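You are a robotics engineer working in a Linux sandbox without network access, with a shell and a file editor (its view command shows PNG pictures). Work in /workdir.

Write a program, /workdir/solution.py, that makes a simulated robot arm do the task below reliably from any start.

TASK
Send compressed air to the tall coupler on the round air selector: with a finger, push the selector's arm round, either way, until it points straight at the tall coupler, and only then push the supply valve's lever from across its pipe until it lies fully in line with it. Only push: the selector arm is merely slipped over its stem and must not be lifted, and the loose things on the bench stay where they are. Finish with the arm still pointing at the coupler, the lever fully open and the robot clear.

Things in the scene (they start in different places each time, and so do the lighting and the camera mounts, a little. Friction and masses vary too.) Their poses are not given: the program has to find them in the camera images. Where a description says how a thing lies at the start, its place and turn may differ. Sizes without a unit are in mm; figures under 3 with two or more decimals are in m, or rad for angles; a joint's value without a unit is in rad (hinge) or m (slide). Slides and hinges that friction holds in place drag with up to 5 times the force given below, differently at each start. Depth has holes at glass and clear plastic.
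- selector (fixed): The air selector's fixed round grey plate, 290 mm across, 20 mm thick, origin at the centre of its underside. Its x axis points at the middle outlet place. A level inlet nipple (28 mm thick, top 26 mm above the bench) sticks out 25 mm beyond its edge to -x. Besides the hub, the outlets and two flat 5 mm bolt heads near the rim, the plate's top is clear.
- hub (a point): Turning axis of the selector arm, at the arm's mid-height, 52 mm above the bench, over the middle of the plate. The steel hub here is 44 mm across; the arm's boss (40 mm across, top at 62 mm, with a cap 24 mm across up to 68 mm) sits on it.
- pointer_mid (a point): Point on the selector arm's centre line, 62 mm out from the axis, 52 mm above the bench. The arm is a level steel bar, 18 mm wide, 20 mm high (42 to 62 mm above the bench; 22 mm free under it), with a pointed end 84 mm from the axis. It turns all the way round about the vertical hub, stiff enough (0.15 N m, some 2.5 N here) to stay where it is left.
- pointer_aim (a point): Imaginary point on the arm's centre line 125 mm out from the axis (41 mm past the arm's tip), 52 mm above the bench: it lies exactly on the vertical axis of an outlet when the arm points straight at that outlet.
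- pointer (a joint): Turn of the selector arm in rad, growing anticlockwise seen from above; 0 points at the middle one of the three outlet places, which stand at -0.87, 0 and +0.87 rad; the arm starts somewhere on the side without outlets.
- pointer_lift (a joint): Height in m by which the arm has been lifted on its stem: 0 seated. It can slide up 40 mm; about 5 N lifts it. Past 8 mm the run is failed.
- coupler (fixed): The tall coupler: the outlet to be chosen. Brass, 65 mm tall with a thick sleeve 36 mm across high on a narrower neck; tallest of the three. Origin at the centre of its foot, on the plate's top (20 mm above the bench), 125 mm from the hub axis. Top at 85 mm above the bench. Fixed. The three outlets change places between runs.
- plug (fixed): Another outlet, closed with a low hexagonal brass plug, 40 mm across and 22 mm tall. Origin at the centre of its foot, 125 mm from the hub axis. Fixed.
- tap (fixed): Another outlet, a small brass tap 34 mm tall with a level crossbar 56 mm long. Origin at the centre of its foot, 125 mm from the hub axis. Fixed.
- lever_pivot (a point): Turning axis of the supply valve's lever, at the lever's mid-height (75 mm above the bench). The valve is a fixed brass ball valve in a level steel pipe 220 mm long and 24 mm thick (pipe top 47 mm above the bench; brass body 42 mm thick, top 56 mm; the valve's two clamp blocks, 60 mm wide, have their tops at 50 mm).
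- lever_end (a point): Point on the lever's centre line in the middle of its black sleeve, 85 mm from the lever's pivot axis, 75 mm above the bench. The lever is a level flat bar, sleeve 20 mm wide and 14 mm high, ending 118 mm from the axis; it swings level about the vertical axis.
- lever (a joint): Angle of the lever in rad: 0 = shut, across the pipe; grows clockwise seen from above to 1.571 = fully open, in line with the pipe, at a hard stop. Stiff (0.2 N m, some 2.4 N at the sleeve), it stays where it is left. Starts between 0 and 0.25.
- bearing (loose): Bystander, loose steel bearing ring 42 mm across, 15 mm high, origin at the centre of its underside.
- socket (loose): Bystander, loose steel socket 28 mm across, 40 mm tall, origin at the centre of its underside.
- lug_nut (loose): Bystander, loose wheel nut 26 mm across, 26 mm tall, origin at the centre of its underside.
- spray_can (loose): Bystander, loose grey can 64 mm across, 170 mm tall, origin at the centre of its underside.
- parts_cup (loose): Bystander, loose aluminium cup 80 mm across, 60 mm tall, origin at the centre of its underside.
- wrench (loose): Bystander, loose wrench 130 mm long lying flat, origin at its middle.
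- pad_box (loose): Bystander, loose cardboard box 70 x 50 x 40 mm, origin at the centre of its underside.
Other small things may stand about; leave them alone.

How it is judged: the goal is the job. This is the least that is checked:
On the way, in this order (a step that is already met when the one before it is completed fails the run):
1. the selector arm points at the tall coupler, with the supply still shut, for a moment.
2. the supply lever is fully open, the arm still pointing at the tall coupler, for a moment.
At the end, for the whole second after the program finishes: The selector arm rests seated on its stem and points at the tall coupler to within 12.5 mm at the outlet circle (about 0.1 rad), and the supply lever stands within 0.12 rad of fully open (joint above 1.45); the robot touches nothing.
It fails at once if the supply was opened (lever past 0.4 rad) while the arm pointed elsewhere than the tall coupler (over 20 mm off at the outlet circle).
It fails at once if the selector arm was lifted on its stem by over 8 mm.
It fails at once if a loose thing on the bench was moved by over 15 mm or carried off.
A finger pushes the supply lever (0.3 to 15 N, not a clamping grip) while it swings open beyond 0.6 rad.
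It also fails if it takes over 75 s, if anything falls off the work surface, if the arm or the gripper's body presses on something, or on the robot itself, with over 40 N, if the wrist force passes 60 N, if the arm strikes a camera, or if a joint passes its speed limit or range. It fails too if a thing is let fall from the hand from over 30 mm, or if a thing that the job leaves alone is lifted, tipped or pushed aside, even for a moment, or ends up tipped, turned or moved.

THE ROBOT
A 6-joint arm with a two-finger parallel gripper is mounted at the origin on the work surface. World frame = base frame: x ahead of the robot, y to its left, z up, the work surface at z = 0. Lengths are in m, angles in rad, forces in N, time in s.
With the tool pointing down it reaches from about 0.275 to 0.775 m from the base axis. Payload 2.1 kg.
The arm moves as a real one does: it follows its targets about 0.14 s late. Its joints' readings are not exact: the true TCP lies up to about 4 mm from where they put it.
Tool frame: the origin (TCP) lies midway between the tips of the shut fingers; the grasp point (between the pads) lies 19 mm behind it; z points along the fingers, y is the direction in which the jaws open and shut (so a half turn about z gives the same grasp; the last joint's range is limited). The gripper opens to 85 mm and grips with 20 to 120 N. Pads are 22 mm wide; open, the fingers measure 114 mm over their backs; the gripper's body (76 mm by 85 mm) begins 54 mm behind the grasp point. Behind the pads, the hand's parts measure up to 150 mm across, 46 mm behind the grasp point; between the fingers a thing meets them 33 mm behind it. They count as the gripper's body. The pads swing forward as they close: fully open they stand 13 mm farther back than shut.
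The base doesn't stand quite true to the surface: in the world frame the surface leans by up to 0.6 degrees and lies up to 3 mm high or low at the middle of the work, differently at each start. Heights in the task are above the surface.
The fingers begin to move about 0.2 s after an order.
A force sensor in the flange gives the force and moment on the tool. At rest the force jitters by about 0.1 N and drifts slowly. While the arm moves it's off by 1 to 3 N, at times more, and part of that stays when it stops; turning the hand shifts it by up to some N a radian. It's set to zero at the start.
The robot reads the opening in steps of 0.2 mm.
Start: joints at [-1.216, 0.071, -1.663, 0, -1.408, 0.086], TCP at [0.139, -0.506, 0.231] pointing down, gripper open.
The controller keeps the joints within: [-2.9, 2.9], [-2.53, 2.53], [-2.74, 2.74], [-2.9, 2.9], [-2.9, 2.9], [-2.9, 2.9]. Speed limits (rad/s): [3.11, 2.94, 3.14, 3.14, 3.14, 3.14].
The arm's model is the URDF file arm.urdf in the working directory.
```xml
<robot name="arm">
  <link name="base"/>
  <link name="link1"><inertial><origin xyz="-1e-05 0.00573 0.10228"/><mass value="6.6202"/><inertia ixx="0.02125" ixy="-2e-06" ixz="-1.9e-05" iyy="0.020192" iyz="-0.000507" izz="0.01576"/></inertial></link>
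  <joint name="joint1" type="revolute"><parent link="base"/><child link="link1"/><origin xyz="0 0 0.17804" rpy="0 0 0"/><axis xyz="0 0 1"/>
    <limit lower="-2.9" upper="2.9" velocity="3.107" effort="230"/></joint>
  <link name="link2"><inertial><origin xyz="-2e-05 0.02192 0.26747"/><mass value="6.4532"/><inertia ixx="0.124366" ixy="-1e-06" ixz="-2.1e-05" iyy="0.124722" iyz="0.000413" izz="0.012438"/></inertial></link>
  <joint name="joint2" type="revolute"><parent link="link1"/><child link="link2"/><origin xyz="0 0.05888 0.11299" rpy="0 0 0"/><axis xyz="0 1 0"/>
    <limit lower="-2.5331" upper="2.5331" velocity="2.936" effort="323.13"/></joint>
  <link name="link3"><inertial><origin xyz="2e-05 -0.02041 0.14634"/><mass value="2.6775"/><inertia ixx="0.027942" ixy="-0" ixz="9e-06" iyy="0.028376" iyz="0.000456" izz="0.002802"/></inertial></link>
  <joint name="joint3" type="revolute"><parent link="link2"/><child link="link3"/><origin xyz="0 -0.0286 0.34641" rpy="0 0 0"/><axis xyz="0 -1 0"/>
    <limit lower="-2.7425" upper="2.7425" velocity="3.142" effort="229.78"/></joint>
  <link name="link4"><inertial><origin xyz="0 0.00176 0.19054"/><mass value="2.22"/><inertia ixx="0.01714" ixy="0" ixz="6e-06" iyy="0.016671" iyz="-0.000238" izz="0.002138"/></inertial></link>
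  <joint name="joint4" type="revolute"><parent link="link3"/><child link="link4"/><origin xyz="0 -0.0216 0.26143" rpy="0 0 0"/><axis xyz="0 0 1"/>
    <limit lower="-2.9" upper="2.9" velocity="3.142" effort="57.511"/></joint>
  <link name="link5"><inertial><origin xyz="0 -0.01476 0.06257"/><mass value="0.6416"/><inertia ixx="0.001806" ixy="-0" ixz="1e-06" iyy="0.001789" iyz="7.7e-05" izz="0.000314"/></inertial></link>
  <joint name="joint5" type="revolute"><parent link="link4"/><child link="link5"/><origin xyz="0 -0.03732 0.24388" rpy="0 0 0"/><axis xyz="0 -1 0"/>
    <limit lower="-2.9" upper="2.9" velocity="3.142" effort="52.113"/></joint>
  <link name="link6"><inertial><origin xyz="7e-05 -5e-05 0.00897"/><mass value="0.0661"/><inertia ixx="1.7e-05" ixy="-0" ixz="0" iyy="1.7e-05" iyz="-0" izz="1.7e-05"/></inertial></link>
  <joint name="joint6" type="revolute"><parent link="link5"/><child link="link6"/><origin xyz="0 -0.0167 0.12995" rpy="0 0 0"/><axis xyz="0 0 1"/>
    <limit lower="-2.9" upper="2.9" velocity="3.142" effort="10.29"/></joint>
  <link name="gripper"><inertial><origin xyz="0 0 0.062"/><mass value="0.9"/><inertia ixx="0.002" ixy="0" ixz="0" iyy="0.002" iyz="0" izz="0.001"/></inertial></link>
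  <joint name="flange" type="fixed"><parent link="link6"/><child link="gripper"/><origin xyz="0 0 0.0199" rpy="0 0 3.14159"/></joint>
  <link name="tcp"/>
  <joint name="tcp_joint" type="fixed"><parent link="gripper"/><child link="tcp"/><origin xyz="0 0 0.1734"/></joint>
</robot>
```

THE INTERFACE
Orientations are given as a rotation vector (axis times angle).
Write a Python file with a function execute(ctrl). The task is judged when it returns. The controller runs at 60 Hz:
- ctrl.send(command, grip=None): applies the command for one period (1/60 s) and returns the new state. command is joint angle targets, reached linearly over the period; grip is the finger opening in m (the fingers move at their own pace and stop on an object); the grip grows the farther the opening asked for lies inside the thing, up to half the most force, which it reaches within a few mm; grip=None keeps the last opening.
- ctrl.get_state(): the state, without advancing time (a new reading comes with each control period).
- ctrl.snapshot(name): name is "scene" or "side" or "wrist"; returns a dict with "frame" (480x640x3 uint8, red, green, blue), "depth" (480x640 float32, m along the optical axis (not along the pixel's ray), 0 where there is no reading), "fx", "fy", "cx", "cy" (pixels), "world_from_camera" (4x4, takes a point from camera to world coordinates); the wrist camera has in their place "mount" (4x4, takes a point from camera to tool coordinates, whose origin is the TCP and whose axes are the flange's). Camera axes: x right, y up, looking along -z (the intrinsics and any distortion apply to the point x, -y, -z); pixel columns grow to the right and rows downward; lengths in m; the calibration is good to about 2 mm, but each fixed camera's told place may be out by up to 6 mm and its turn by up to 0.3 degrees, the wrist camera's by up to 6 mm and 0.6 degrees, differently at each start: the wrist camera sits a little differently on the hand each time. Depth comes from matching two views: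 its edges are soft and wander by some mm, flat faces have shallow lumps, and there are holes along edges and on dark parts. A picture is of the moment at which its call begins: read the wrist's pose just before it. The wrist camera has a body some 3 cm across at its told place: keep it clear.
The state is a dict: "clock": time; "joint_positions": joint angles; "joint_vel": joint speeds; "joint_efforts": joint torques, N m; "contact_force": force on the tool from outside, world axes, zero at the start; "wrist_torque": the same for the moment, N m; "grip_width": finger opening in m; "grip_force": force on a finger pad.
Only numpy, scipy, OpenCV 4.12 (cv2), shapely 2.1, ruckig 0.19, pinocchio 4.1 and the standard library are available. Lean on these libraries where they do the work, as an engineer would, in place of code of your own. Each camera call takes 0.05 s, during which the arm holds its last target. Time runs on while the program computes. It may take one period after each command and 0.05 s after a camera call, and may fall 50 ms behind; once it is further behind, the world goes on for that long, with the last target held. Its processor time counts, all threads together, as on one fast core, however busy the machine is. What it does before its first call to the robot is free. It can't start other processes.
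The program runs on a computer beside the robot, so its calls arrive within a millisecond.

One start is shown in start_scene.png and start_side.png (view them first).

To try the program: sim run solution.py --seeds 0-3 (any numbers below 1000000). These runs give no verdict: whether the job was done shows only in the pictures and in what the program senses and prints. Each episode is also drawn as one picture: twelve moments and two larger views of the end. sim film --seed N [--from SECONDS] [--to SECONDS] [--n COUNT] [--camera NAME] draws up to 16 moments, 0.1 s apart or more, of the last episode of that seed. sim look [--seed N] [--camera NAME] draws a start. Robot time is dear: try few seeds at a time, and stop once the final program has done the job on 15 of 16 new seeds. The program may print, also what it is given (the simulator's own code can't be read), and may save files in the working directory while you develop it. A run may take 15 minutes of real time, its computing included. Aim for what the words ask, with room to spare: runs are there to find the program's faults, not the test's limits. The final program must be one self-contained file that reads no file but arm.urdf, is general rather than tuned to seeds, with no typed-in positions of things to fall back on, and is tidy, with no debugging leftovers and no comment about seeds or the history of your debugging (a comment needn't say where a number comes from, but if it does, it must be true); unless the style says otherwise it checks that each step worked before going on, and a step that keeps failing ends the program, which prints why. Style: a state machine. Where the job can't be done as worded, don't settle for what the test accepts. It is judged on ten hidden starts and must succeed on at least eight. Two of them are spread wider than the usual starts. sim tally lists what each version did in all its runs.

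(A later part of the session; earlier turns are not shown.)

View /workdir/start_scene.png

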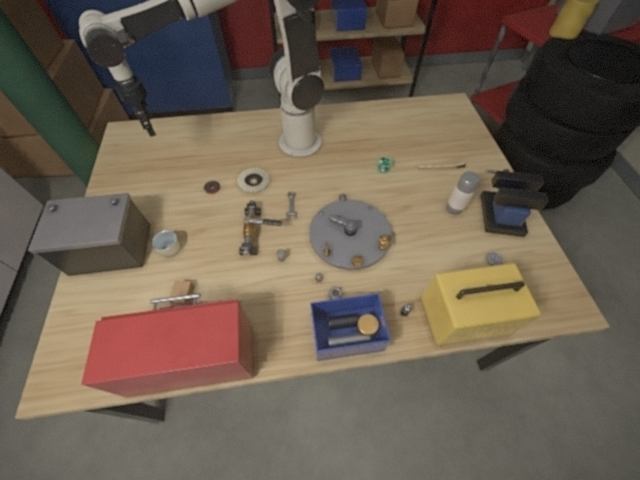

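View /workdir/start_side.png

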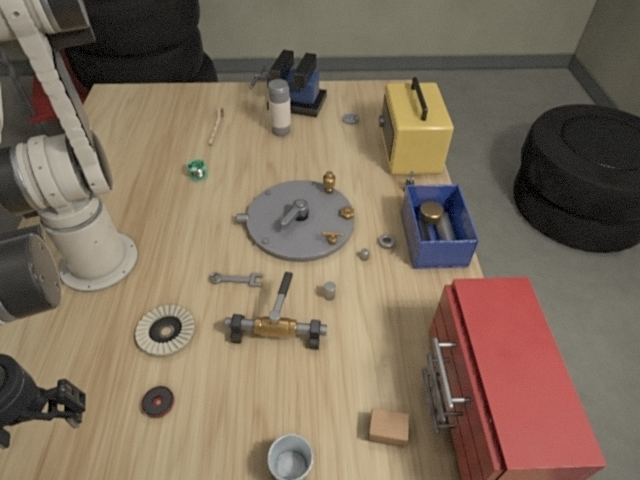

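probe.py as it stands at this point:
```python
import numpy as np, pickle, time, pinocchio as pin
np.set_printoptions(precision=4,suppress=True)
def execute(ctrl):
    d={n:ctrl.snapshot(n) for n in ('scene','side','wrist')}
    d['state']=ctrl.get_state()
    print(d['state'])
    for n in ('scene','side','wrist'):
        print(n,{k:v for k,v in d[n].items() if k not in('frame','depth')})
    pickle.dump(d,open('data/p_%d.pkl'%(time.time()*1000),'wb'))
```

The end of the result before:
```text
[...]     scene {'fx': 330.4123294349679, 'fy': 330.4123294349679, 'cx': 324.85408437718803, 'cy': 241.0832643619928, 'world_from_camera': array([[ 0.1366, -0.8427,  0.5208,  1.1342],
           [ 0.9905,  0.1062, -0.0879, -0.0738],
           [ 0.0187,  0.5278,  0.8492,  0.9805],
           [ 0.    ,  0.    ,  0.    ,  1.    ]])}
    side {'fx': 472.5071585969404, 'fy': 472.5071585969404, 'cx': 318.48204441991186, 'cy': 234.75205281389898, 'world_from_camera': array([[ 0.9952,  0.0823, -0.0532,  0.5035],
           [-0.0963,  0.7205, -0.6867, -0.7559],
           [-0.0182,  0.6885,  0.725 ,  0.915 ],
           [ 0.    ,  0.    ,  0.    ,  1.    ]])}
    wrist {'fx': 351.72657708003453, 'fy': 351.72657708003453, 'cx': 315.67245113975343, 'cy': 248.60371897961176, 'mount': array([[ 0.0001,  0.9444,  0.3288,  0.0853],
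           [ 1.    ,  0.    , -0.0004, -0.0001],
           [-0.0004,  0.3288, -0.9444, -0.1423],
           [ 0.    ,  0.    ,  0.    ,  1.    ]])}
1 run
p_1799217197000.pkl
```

```bash
cd /workdir; cat > viz.py <<'E'
import numpy as np, cv2, pickle, glob
def cloud(s,T=None):
    T=s['world_from_camera'] if T is None else T
    d=s['depth']; v,u=np.nonzero(d>0); z=d[v,u]
    p=np.c_[(u-s['cx'])/s['fx']*z,-(v-s['cy'])/s['fy']*z,-z]
    return p@T[:3,:3].T+T[:3,3], s['frame'][v,u]
def hm(p,c,x0=0.15,x1=0.85,y0=-0.6,y1=0.6,res=0.002,zmax=0.1,r=1):
    H=int((x1-x0)/res);W=int((y1-y0)/res)
    i=((p[:,0]-x0)/res).astype(int);j=((p[:,1]-y0)/res).astype(int)
    ok=(i>=0)&(i<H)&(j>=0)&(j<W)&(p[:,2]<0.2)
    i,j,z,c=i[ok],j[ok],p[ok,2],c[ok]
    o=np.argsort(z);h=np.full((H,W),-1.,np.float32);C=np.zeros((H,W,3),np.uint8)
    h[i[o],j[o]]=z[o];C[i[o],j[o]]=c[o]
    if r:
        k=np.ones((2*r+1,)*2,np.uint8);hd=cv2.dilate(h,k);C=np.where((h<=-1)[...,None],cv2.dilate(C,k),C);h=np.where(h<=-1,hd,h)
    im=cv2.applyColorMap(np.clip((h+.01)/(zmax+.01)*255,0,255).astype(np.uint8),cv2.COLORMAP_TURBO);im[h<=-1]=0
    return im,C[...,::-1]
E
python3 -c "
from viz import *
d=pickle.load(open(glob.glob('data/p_*')[0],'rb'))
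cv2.imwrite('m.png',np.vstack([np.hstack(hm(*cloud(d[n]))) for n in ('scene','side')]))"
```

View /workdir/m.png

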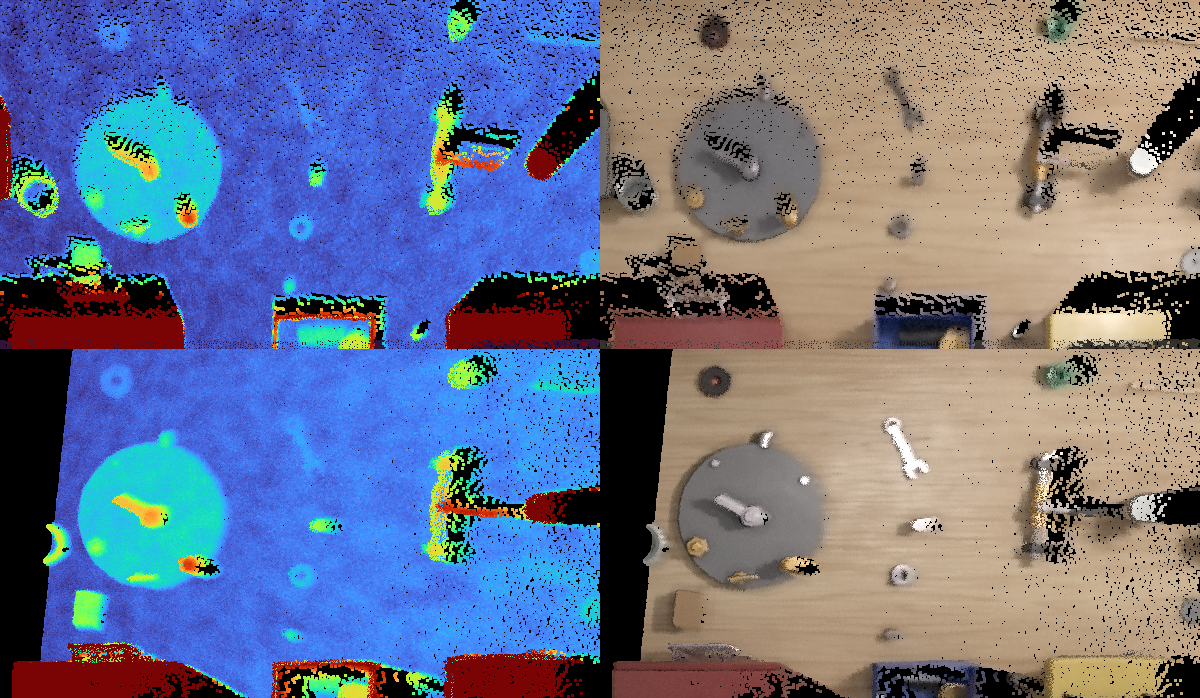

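```bash
cd /workdir; cat > probe.py <<'E'
import numpy as np, pickle, time, pinocchio as pin, cv2
from ruckig import Ruckig, InputParameter, Trajectory
np.set_printoptions(precision=4,suppress=True)
M=pin.buildModelFromUrdf('arm.urdf');D=M.createData();F=M.getFrameId('tcp')
def fk(q):
    pin.framesForwardKinematics(M,D,np.asarray(q,float));return D.oMf[F].homogeneous.copy()
def down(yaw):
    c,s=np.cos(yaw),np.sin(yaw);return np.array([[c,s,0],[s,-c,0],[0,0,-1.]])
def ik(p,yaw,q):
    q=q.copy();R=down(yaw)
    for _ in range(100):
        T=fk(q);e=np.r_[p-T[:3,3],pin.log3(R@T[:3,:3].T)]
        if np.abs(e).max()<1e-6:break
        J=pin.computeFrameJacobian(M,D,q,F,pin.LOCAL_WORLD_ALIGNED)
        dq=np.linalg.solve(J.T@J+1e-6*np.eye(6),J.T@e);q+=dq*min(1,.3/np.abs(dq).max())
    return q
def cloud(s,T):
    d=s['depth']; v,u=np.nonzero(d>0); z=d[v,u]
    p=np.c_[(u-s['cx'])/s['fx']*z,-(v-s['cy'])/s['fy']*z,-z]
    return p@T[:3,:3].T+T[:3,3]
def level(p):
    s=p[::5];c=np.zeros(3);A=np.c_[s[:,:2],np.ones(len(s))]
    for t in (.02,.01,.005,.004):
        k=np.abs(s[:,2]-A@c)<t;c=np.linalg.lstsq(A[k],s[k,2],rcond=None)[0]
    p=p.copy();p[:,2]-=p[:,:2]@c[:2]+c[2];return p,c
X0,Y0,RES,NX,NY=0.1,-0.7,0.005,150,280
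def coarse(snaps):
    H=np.full((NX,NY),-1.,np.float32)
    for s in snaps:
        p=cloud(s,s['world_from_camera'])
        p=p[(p[:,0]>X0)&(p[:,0]<X0+NX*RES)&(np.abs(p[:,1])<.7)&(p[:,2]<.3)&(p[:,2]>-.05)]
        p,c=level(p);print('plane',c, c@[.5,0,1])
        np.maximum.at(H,(((p[:,0]-X0)/RES).astype(int),((p[:,1]-Y0)/RES).astype(int)),p[:,2])
    g=np.arange(-34,35)*RES;x,y=np.meshgrid(g,g,indexing='ij');r=np.hypot(x,y)
    def share(lo,hi,k): return cv2.filter2D(((H>lo)&(H<hi)).astype(np.float32),-1,(k/k.sum()).astype(np.float32),borderType=cv2.BORDER_CONSTANT)
    S=share(.013,.03,r<.14)+.5*share(-.02,.012,(r>.153)&(r<.168))
    at=lambda S:np.array([X0,Y0])+(np.array(np.unravel_index(S.argmax(),S.shape))+.5)*RES
    hub=at(S);print('hub',hub,S.max())
    best=[]
    for a in np.arange(0,2*np.pi,np.pi/24):
        u=x*np.cos(a)+y*np.sin(a);v=-x*np.sin(a)+y*np.cos(a)
        S=share(.03,.095,(abs(u)<.105)&(abs(v)<.01))+share(-.02,.025,(abs(u)<.11)&(abs(u)>.04)&(abs(v)>.04)&(abs(v)<.055))+share(.06,.095,(v>0)&(v<.11)&(abs(u-.12*v)<.008))
        best.append((S.max(),a,at(S)))
    best.sort(key=lambda b:-b[0]);print(best[0],[b for b in best if np.hypot(*(b[2]-best[0][2]))>.05][:1])
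    return hub,best[0][2]
def execute(ctrl):
    d={n:ctrl.snapshot(n) for n in ('scene','side','wrist')}
    q=ctrl.get_state()['joint_positions'];d['q0']=q
    hub,piv=coarse([d['scene'],d['side']]);d['hub']=hub;d['piv']=piv
    d['views']=[]
    def go(q0,q1):
        i=InputParameter(6);i.current_position=q0;i.target_position=q1;i.max_velocity=[1.2]*5+[2.];i.max_acceleration=[3]*5+[5];i.max_jerk=[15]*6
        t=Trajectory(6);Ruckig(6).calculate(i,t)
        for k in np.arange(1/60,t.duration+.5,1/60): ctrl.send(np.array(t.at_time(min(k,t.duration))[0]),0.0)
    for name,c in sorted((('sel',hub),('valve',piv+[.03,.03])),key=lambda e:e[1][1]):
        for dy in (-np.pi/2,np.pi/2,0):
            yaw=np.arctan2(c[1],c[0])+dy
            p=np.r_[c-.06*np.array([np.cos(yaw),np.sin(yaw)]),.22]
            seed=np.array([np.arctan2(c[1],c[0]),.07,-1.66,0,-1.4,-dy])
            q1=ik(p,yaw,seed);go(q,q1);q=q1
            st=ctrl.get_state();s=ctrl.snapshot('wrist');s['T']=fk(st['joint_positions']);s['name']=name
            print(name,q1,st['clock'],st['contact_force'],st['grip_width'],st['grip_force'],s['T'][:3,3]-p)
            d['views'].append(s)
    pickle.dump(d,open('data/v_%d.pkl'%(time.time()*1000),'wb'))
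E
python3 -c "
from probe import *
import glob
d=pickle.load(open(glob.glob('data/p_*')[0],'rb'))
t=time.time();coarse([d['scene'],d['side']]);print(time.time()-t)
print(fk(d['state']['joint_positions']))
print(ik(np.array([.5,0,.22]),0,np.array([0,.07,-1.66,0,-1.4,0])))
"
```

```text
plane [-0.002   0.0065  0.0018] 0.0007874828640262689
plane [0.0006 0.0115 0.0043] 0.004577027581087885
hub [ 0.4825 -0.2975] 1.3155391
(np.float32(2.7215915), np.float64(0.0), array([0.4675, 0.2825])) [(np.float32(2.0915084), np.float64(5.890486225480862), array([ 0.4475, -0.3725]))]
0.4823176860809326
[[ 0.2656 -0.9641 -0.0001  0.1394]
 [-0.9641 -0.2656  0.0005 -0.506 ]
 [-0.0005 -0.     -1.      0.231 ]
 [ 0.      0.      0.      1.    ]]
[ 0.0908  0.0043 -1.754  -0.     -1.3833  0.0908]
```

```bash
cd /workdir; sim run probe.py --seeds 4-7; ls data
```

```text
seed 4: ran (16.07 s, 0.28 s of it while the program computed)
  peaks (forces smoothed over 0.04 s; joint_speed as a share of its limit): {'wrist_N': 1.59, 'joint_speed': 0.62}
  printed:
    plane [-0.008  -0.0008  0.0098] 0.005782360115648329
    plane [-0.0084  0.0012  0.0071] 0.002856175841456682
    hub [0.4575 0.2975] 1.2543937
    (np.float32(2.9821417), np.float64(0.1308996938995747), array([ 0.5275, -0.2325])) [(np.float32(2.083459), np.float64(3.4033920413889422), array([ 0.5175, -0.1175]))]
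    valve [-0.1715  0.2797 -1.4516 -0.     -1.4103  1.7477] 2.475 [-1.2057  3.1168  0.2156] 0.0 0.0 [-0.0002 -0.0008  0.0001]
    valve [-0.3731  0.2797 -1.4516 -0.     -1.4103 -1.5955] 5.425 [ 9.2859  3.3931 -0.099 ] 0.0 0.0 [ 0.0001  0.0002 -0.    ]
    valve [-0.2633  0.0996 -1.6553 -0.     -1.3868  0.0851] 7.5417 [ 4.5977 -2.2699 -0.0366] 0.0 0.0 [-0.     -0.0001 -0.0001]
    sel [ 0.7688  0.1449 -1.6061 -0.     -1.3906  1.763 ] 9.6583 [ 1.5245 -1.4543  0.2645] 0.0 0.0 [ 0.0005 -0.0006  0.    ]
    sel [ 0.5497  0.1449 -1.6061 -0.     -1.3906 -1.5976] 12.6083 [ 7.2561  7.2026 -0.0252] 0.0 0.0 [-0.0001  0.0001 -0.    ]
    sel [ 0.67   -0.0372 -1.7951 -0.     -1.3838  0.0935] 14.725 [ 8.4707 -0.099   0.2038] 0.0 0.0 [ 0.0001 -0.0001 -0.    ]
seed 5: ran (16.15 s, 0.3 s of it while the program computed)
  peaks (forces smoothed over 0.04 s; joint_speed as a share of its limit): {'wrist_N': 1.62, 'joint_speed': 0.62}
  printed:
    plane [-0.002   0.0065  0.0018] 0.0007874828640262689
    plane [0.0006 0.0115 0.0043] 0.004577027581087885
    hub [ 0.4825 -0.2975] 1.3155391
    (np.float32(2.7215915), np.float64(0.0), array([0.4675, 0.2825])) [(np.float32(2.0915084), np.float64(5.890486225480862), array([ 0.4475, -0.3725]))]
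    sel [-0.3674  0.2047 -1.539  -0.     -1.3979  1.7559] 2.5167 [ 2.9934 -0.495   0.2632] 0.0 0.0 [-0.0003 -0.0006  0.0001]
    sel [-0.5784  0.2047 -1.539  -0.     -1.3979 -1.5966] 5.4667 [-0.1342 -7.178   0.1945] 0.0 0.0 [ 0.0001  0.0001 -0.    ]
    sel [-0.4629  0.0241 -1.734  -0.     -1.3835  0.0896] 7.5833 [-2.1089 -2.4243 -0.0203] 0.0 0.0 [-0.     -0.0001 -0.0001]
    valve [ 0.7395  0.2636 -1.4707 -0.     -1.4073  1.7494] 9.7333 [-0.7862 -0.9832  0.1702] 0.0 0.0 [ 0.0006 -0.0008  0.    ]
    valve [ 0.5359  0.2636 -1.4707 -0.     -1.4073 -1.5957] 12.6833 [ 3.347  -7.122  -0.0821] 0.0 0.0 [-0.0001  0.0001  0.0001]
    valve [ 0.6469  0.0834 -1.6724 -0.     -1.3857  0.0861] 14.8 [-1.6886 -6.3385  0.088 ] 0.0 0.0 [ 0.0001 -0.0001 -0.    ]
seed 6: ran (16.24 s, 0.39 s of it while the program computed)
  peaks (forces smoothed over 0.04 s; joint_speed as a share of its limit): {'wrist_N': 1.72, 'joint_speed': 0.62}
  printed:
    plane [-0.0048  0.002   0.0026] 0.00023802798692415961
    plane [-0.0042  0.0015  0.0071] 0.004969624971786544
    hub [0.5575 0.1525] 1.2875798
    (np.float32(2.9882352), np.float64(0.1308996938995747), array([ 0.5875, -0.1275])) [(np.float32(2.2131479), np.float64(3.2724923474893677), array([ 0.5925, -0.0275]))]
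    valve [ 0.0113  0.3723 -1.3384 -0.     -1.4309  1.7387] 2.6583 [ 1.9716 -1.5423 -0.0814] 0.0 0.0 [-0.0001 -0.001   0.0001]
    valve [-0.18    0.3723 -1.3384 -0.     -1.4309 -1.5942] 5.5917 [-6.883  -9.0263  0.461 ] 0.0 0.0 [0.     0.0001 0.    ]
    valve [-0.0763  0.1909 -1.5548 -0.     -1.396   0.0803] 7.7083 [-6.1082 -1.2059  0.2257] 0.0 0.0 [ 0.     -0.0001 -0.    ]
    sel [ 0.4486  0.2364 -1.5025 -0.     -1.4027  1.7523] 9.825 [ 0.145 -0.586 -0.02 ] 0.0 0.0 [ 0.0002 -0.0004  0.0001]
    sel [ 0.2417  0.2364 -1.5025 -0.     -1.4027 -1.5961] 12.775 [ -4.533  -10.7094   0.252 ] 0.0 0.0 [-0. -0. -0.]
    sel [ 0.3547  0.0561 -1.7011 -0.     -1.3844  0.0876] 14.8917 [-7.7701 -3.3211  0.4378] 0.0 0.0 [ 0.0001 -0.0001 -0.    ]
seed 7: ran (16.12 s, 0.32 s of it while the program computed)
  peaks (forces smoothed over 0.04 s; joint_speed as a share of its limit): {'wrist_N': 1.51, 'joint_speed': 0.62}
  printed:
    plane [0.0025 0.0091 0.001 ] 0.002273854023077903
    plane [0.0043 0.0082 0.0024] 0.004564424515657655
    hub [ 0.5275 -0.2325] 1.3115671
    (np.float32(2.8189135), np.float64(0.5235987755982988), array([0.4775, 0.1375])) [(np.float32(2.0495796), np.float64(3.665191429188092), array([0.4375, 0.2325]))]
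    sel [-0.2331  0.2321 -1.5075 -0.     -1.402   1.7528] 2.5167 [ 0.0097 -2.3416 -0.1665] 0.0 0.0 [-0.0003 -0.0007 -0.0001]
    sel [-0.4405  0.2321 -1.5075 -0.     -1.402  -1.5962] 5.4667 [-6.5453 -0.6423  0.117 ] 0.0 0.0 [ 0.0001  0.0001 -0.0001]
    sel [-0.3272  0.0518 -1.7056 -0.     -1.3842  0.0879] 7.5833 [-2.4206  1.7325  0.313 ] 0.0 0.0 [ 0.     -0.0001  0.0001]
    valve [ 0.515   0.1128 -1.641  -0.     -1.3877  1.767 ] 9.7 [-0.0567 -0.1243  0.2402] 0.0 0.0 [ 0.0003 -0.0006 -0.    ]
    valve [ 0.2914  0.1128 -1.641  -0.     -1.3877 -1.5982] 12.65 [-6.2308 -3.0521  0.1018] 0.0 0.0 [-0.      0.0001  0.    ]
    valve [ 0.4145 -0.0704 -1.8269 -0.     -1.385   0.0957] 14.7667 [-4.699   0.9485 -0.2488] 0.0 0.0 [ 0.     -0.0001 -0.    ]
seed 4 drawn, picture: /workdir/pics/film_5_4.png
seed 5 drawn, picture: /workdir/pics/film_5_5.png
seed 6 drawn, picture: /workdir/pics/film_5_6.png
seed 7 drawn, picture: /workdir/pics/film_5_7.png
4 run
p_1799217197000.pkl
v_1799217338866.pkl
v_1799217339075.pkl
v_1799217339095.pkl
v_1799217339484.pkl
```

```bash
cd /workdir; cat > v2.py <<'E'
from viz import *
import sys
from probe import level
d=pickle.load(open(sorted(glob.glob('data/v_*'))[int(sys.argv[1])],'rb'))
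for nm,c in (('sel',d['hub']),('valve',d['piv'])):
    rows=[]
    for s in d['views']:
        if s['name']!=nm: continue
        p,col=cloud(s,s['T']@s['mount']);p,pl=level(p);print(nm,pl,pl@np.r_[c,1])
        a,b=hm(p,col,c[0]-.18,c[0]+.18,c[1]-.18,c[1]+.18,res=.00075)
        rows.append(np.hstack([s['frame'][...,::-1],cv2.resize(a,(480,480)),cv2.resize(b,(480,480))]))
    cv2.imwrite(nm+'.png',np.vstack(rows))
E
python3 v2.py 1
```

View /workdir/sel.png

View /workdir/valve.png

```text
sel [-0.0002  0.0088  0.0079] 0.009165814813219531
sel [-0.0038 -0.0006  0.0115] 0.009292754986050575
sel [-0.0061  0.0064  0.0116] 0.009195275480275525
valve [0.0022 0.0054 0.0077] 0.008342423195123051
valve [-0.0051 -0.0015  0.0118] 0.008941094893964866
valve [-0.0044  0.0057  0.0119] 0.008600521463441748
```

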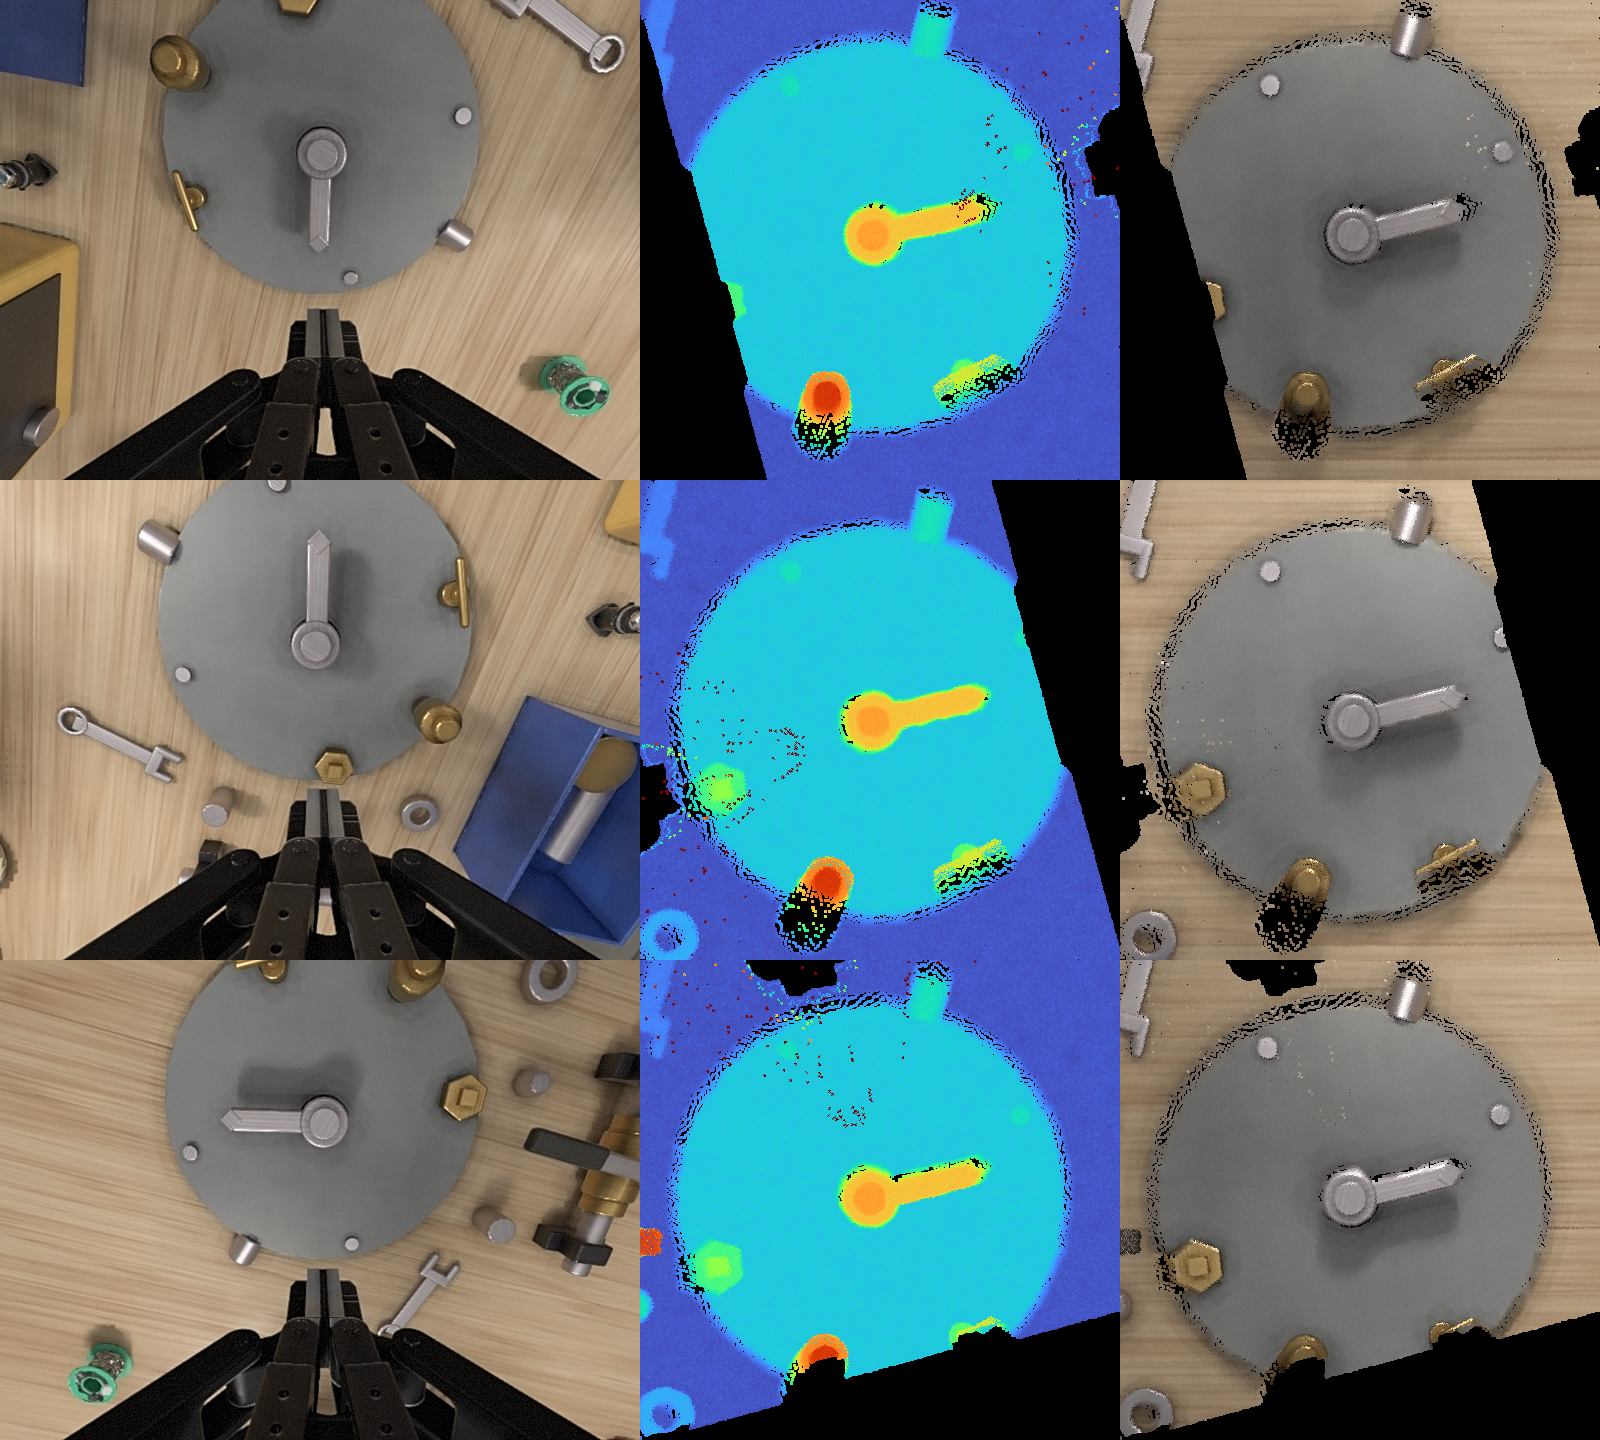

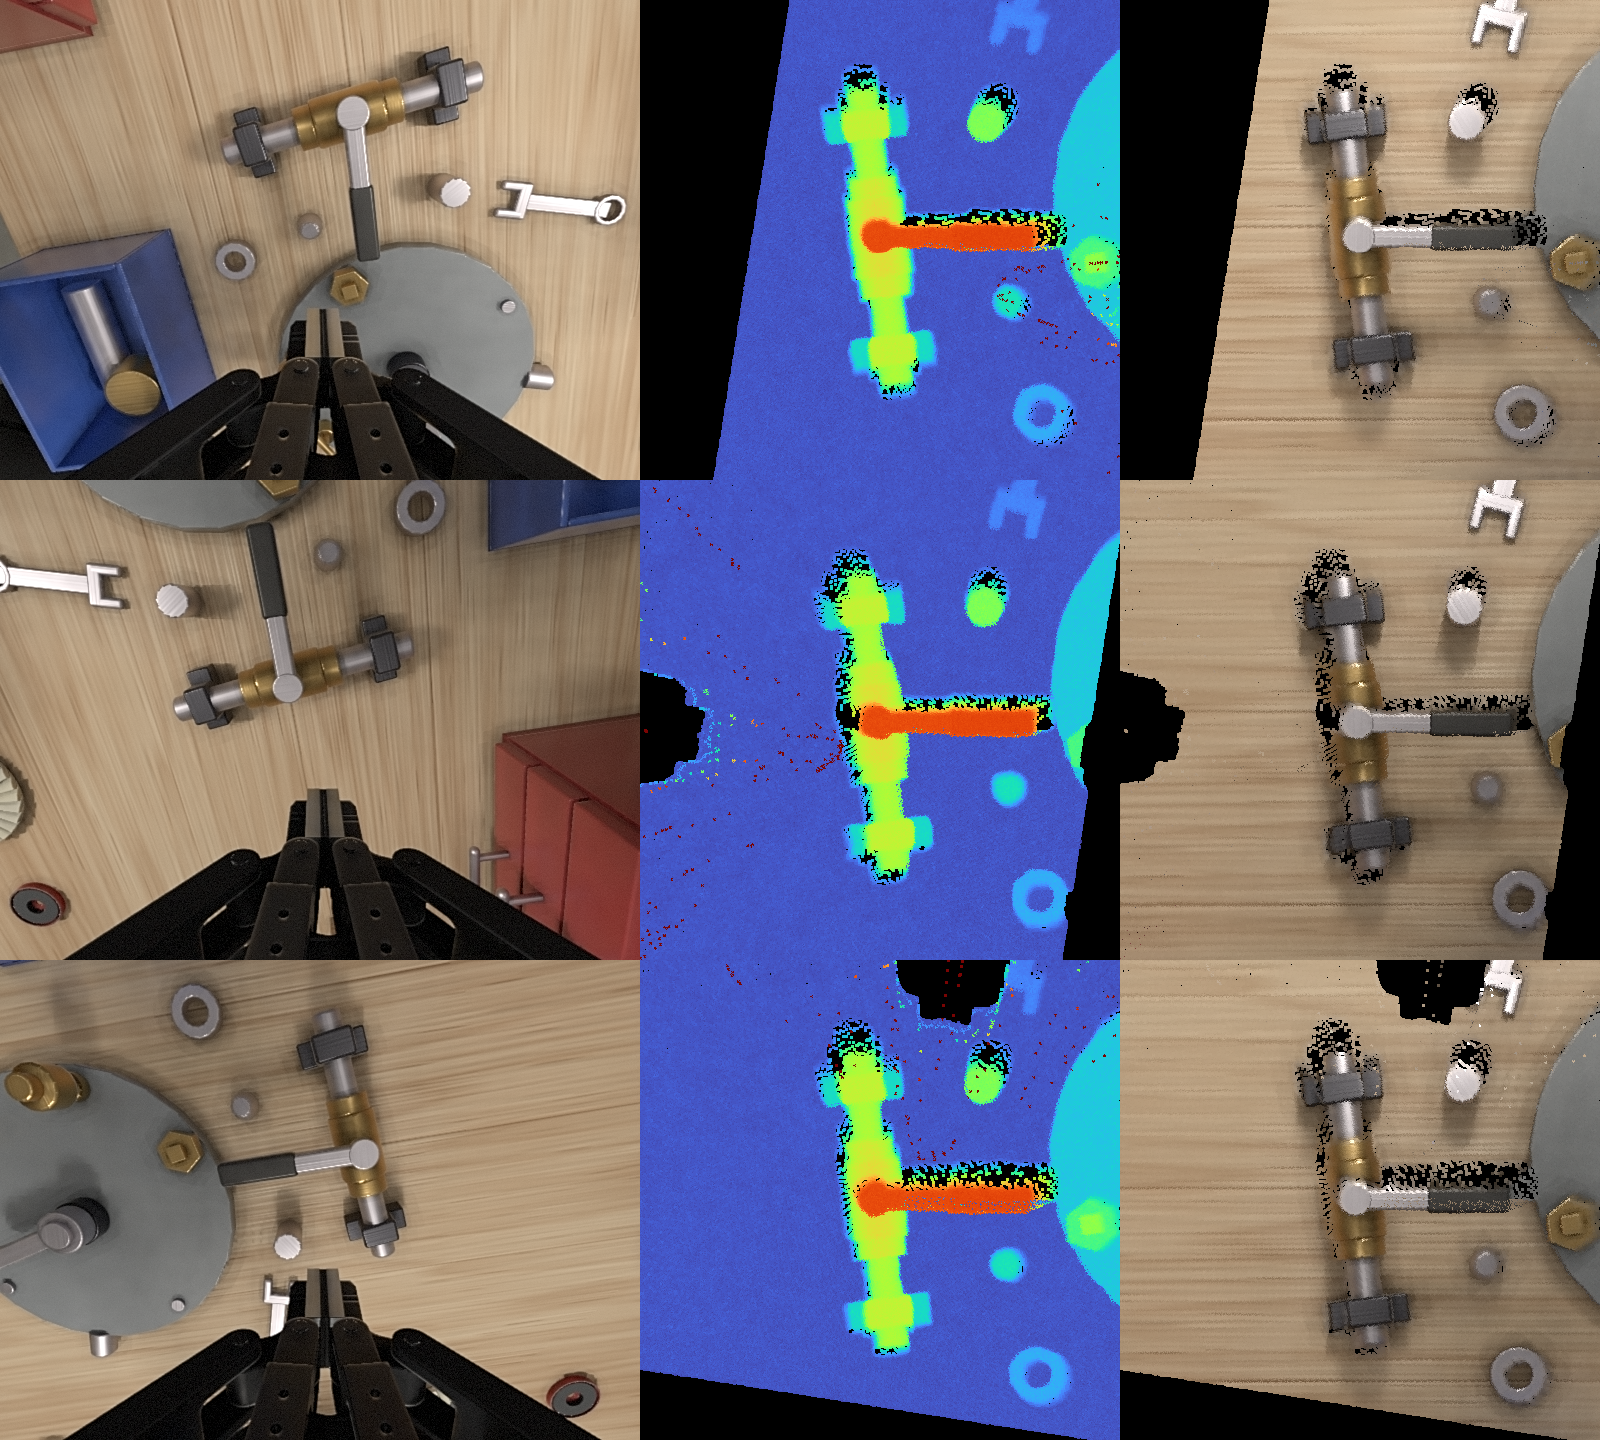

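```bash
cd /workdir; cat > v3.py <<'E'
from viz import *
from probe import level
rows=[]
for f in sorted(glob.glob('data/v_*')):
    d=pickle.load(open(f,'rb'));s=d['views'][0]
    print('mount',s['mount'][:3,3].round(4), s['mount'][:3,2].round(4))
    for v in d['views'][:2]:
        p,c=cloud(v,v['T']@v['mount']);print(' bench',level(p)[1]@np.r_[v['T'][:2,3],1])
    for v in d['views'][:3]:
        p,c=cloud(v,v['mount']);k=(p[:,2]<.02)&(abs(p[:,0]-.01)<.04)&(abs(p[:,1])<.02)&(p[:,2]>-.03);q=p[k]
        f_=q[(q[:,2]<-.003)&(q[:,2]>-.015)]
        print('  n',len(q),'face x',np.median(f_[:,0]).round(4),'y',np.percentile(f_[:,1],[2,50,98]).round(4),'z',np.percentile(q[:,2],[95,99]).round(4))
    p,c=cloud(s,s['mount']);k=p[:,2]<.03;p,c=p[k],c[k]
    ims=[]
    for a in (1,0):
        im=np.full((400,600,3),255,np.uint8)
        u=(p[:,a]*3000+300).astype(int);v=(p[:,2]*3000+330).astype(int);ok=(u>=0)&(u<600)&(v>=0)&(v<400)
        for g in range(0,600,30): im[:,g]=(255,200,200)
        for g in range(0,400,30): im[g]=(255,200,200)
        im[:,300]=im[330]=(0,0,255)
        im[v[ok],u[ok]]=c[ok];ims.append(im)
    ims.append(cv2.resize(s['frame'][290:390,270:370,::-1],(400,400)))
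    rows.append(np.hstack(ims))
cv2.imwrite('m.png',np.vstack(rows))
E
python3 v3.py
```

View /workdir/m.png

View /workdir/pics/film_5_5.png

```text
mount [ 0.0853 -0.0001 -0.1423] [ 0.3288 -0.0004 -0.9444]
 bench 0.001126459429005567
 bench 0.0015879337789165512
  n 2151 face x 0.0115 y [-0.012   0.0007  0.0143] z [-0.0009  0.0101]
  n 2039 face x 0.0116 y [-0.0114  0.0013  0.0144] z [-0.0011  0.0125]
  n 2106 face x 0.0117 y [-0.012   0.0012  0.0143] z [-0.0008  0.0095]
mount [ 0.0853 -0.0001 -0.1423] [ 0.3288 -0.0004 -0.9444]
 bench 0.008907360415035929
 bench 0.008878276240095552
  n 1641 face x 0.0113 y [-0.0108  0.0035  0.0164] z [-0.0066  0.0087]
  n 1727 face x 0.0112 y [-0.0107  0.0026  0.0165] z [-0.0076  0.0138]
  n 1719 face x 0.0113 y [-0.0132  0.0022  0.0173] z [-0.0074  0.0111]
mount [ 0.0853 -0.0001 -0.1423] [ 0.3288 -0.0004 -0.9444]
 bench 0.002841425136323474
 bench 0.0017662304391846367
  n 1840 face x 0.0106 y [-0.0143 -0.0003  0.014 ] z [-0.0049  0.0098]
  n 1873 face x 0.0106 y [-0.0146 -0.0007  0.0121] z [-0.005   0.0119]
  n 1936 face x 0.0106 y [-0.0143 -0.0007  0.0131] z [-0.0055  0.0112]
mount [ 0.0853 -0.0001 -0.1423] [ 0.3288 -0.0004 -0.9444]
 bench -0.005014240442429594
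 bench -0.005948373028645667
  n 1958 face x 0.0148 y [-0.0107  0.0021  0.0156] z [-0.0018  0.011 ]
  n 2094 face x 0.0145 y [-0.0107  0.0022  0.0154] z [-0.0024  0.0107]
  n 1997 face x 0.0142 y [-0.0111  0.0023  0.0157] z [-0.0019  0.0103]
```

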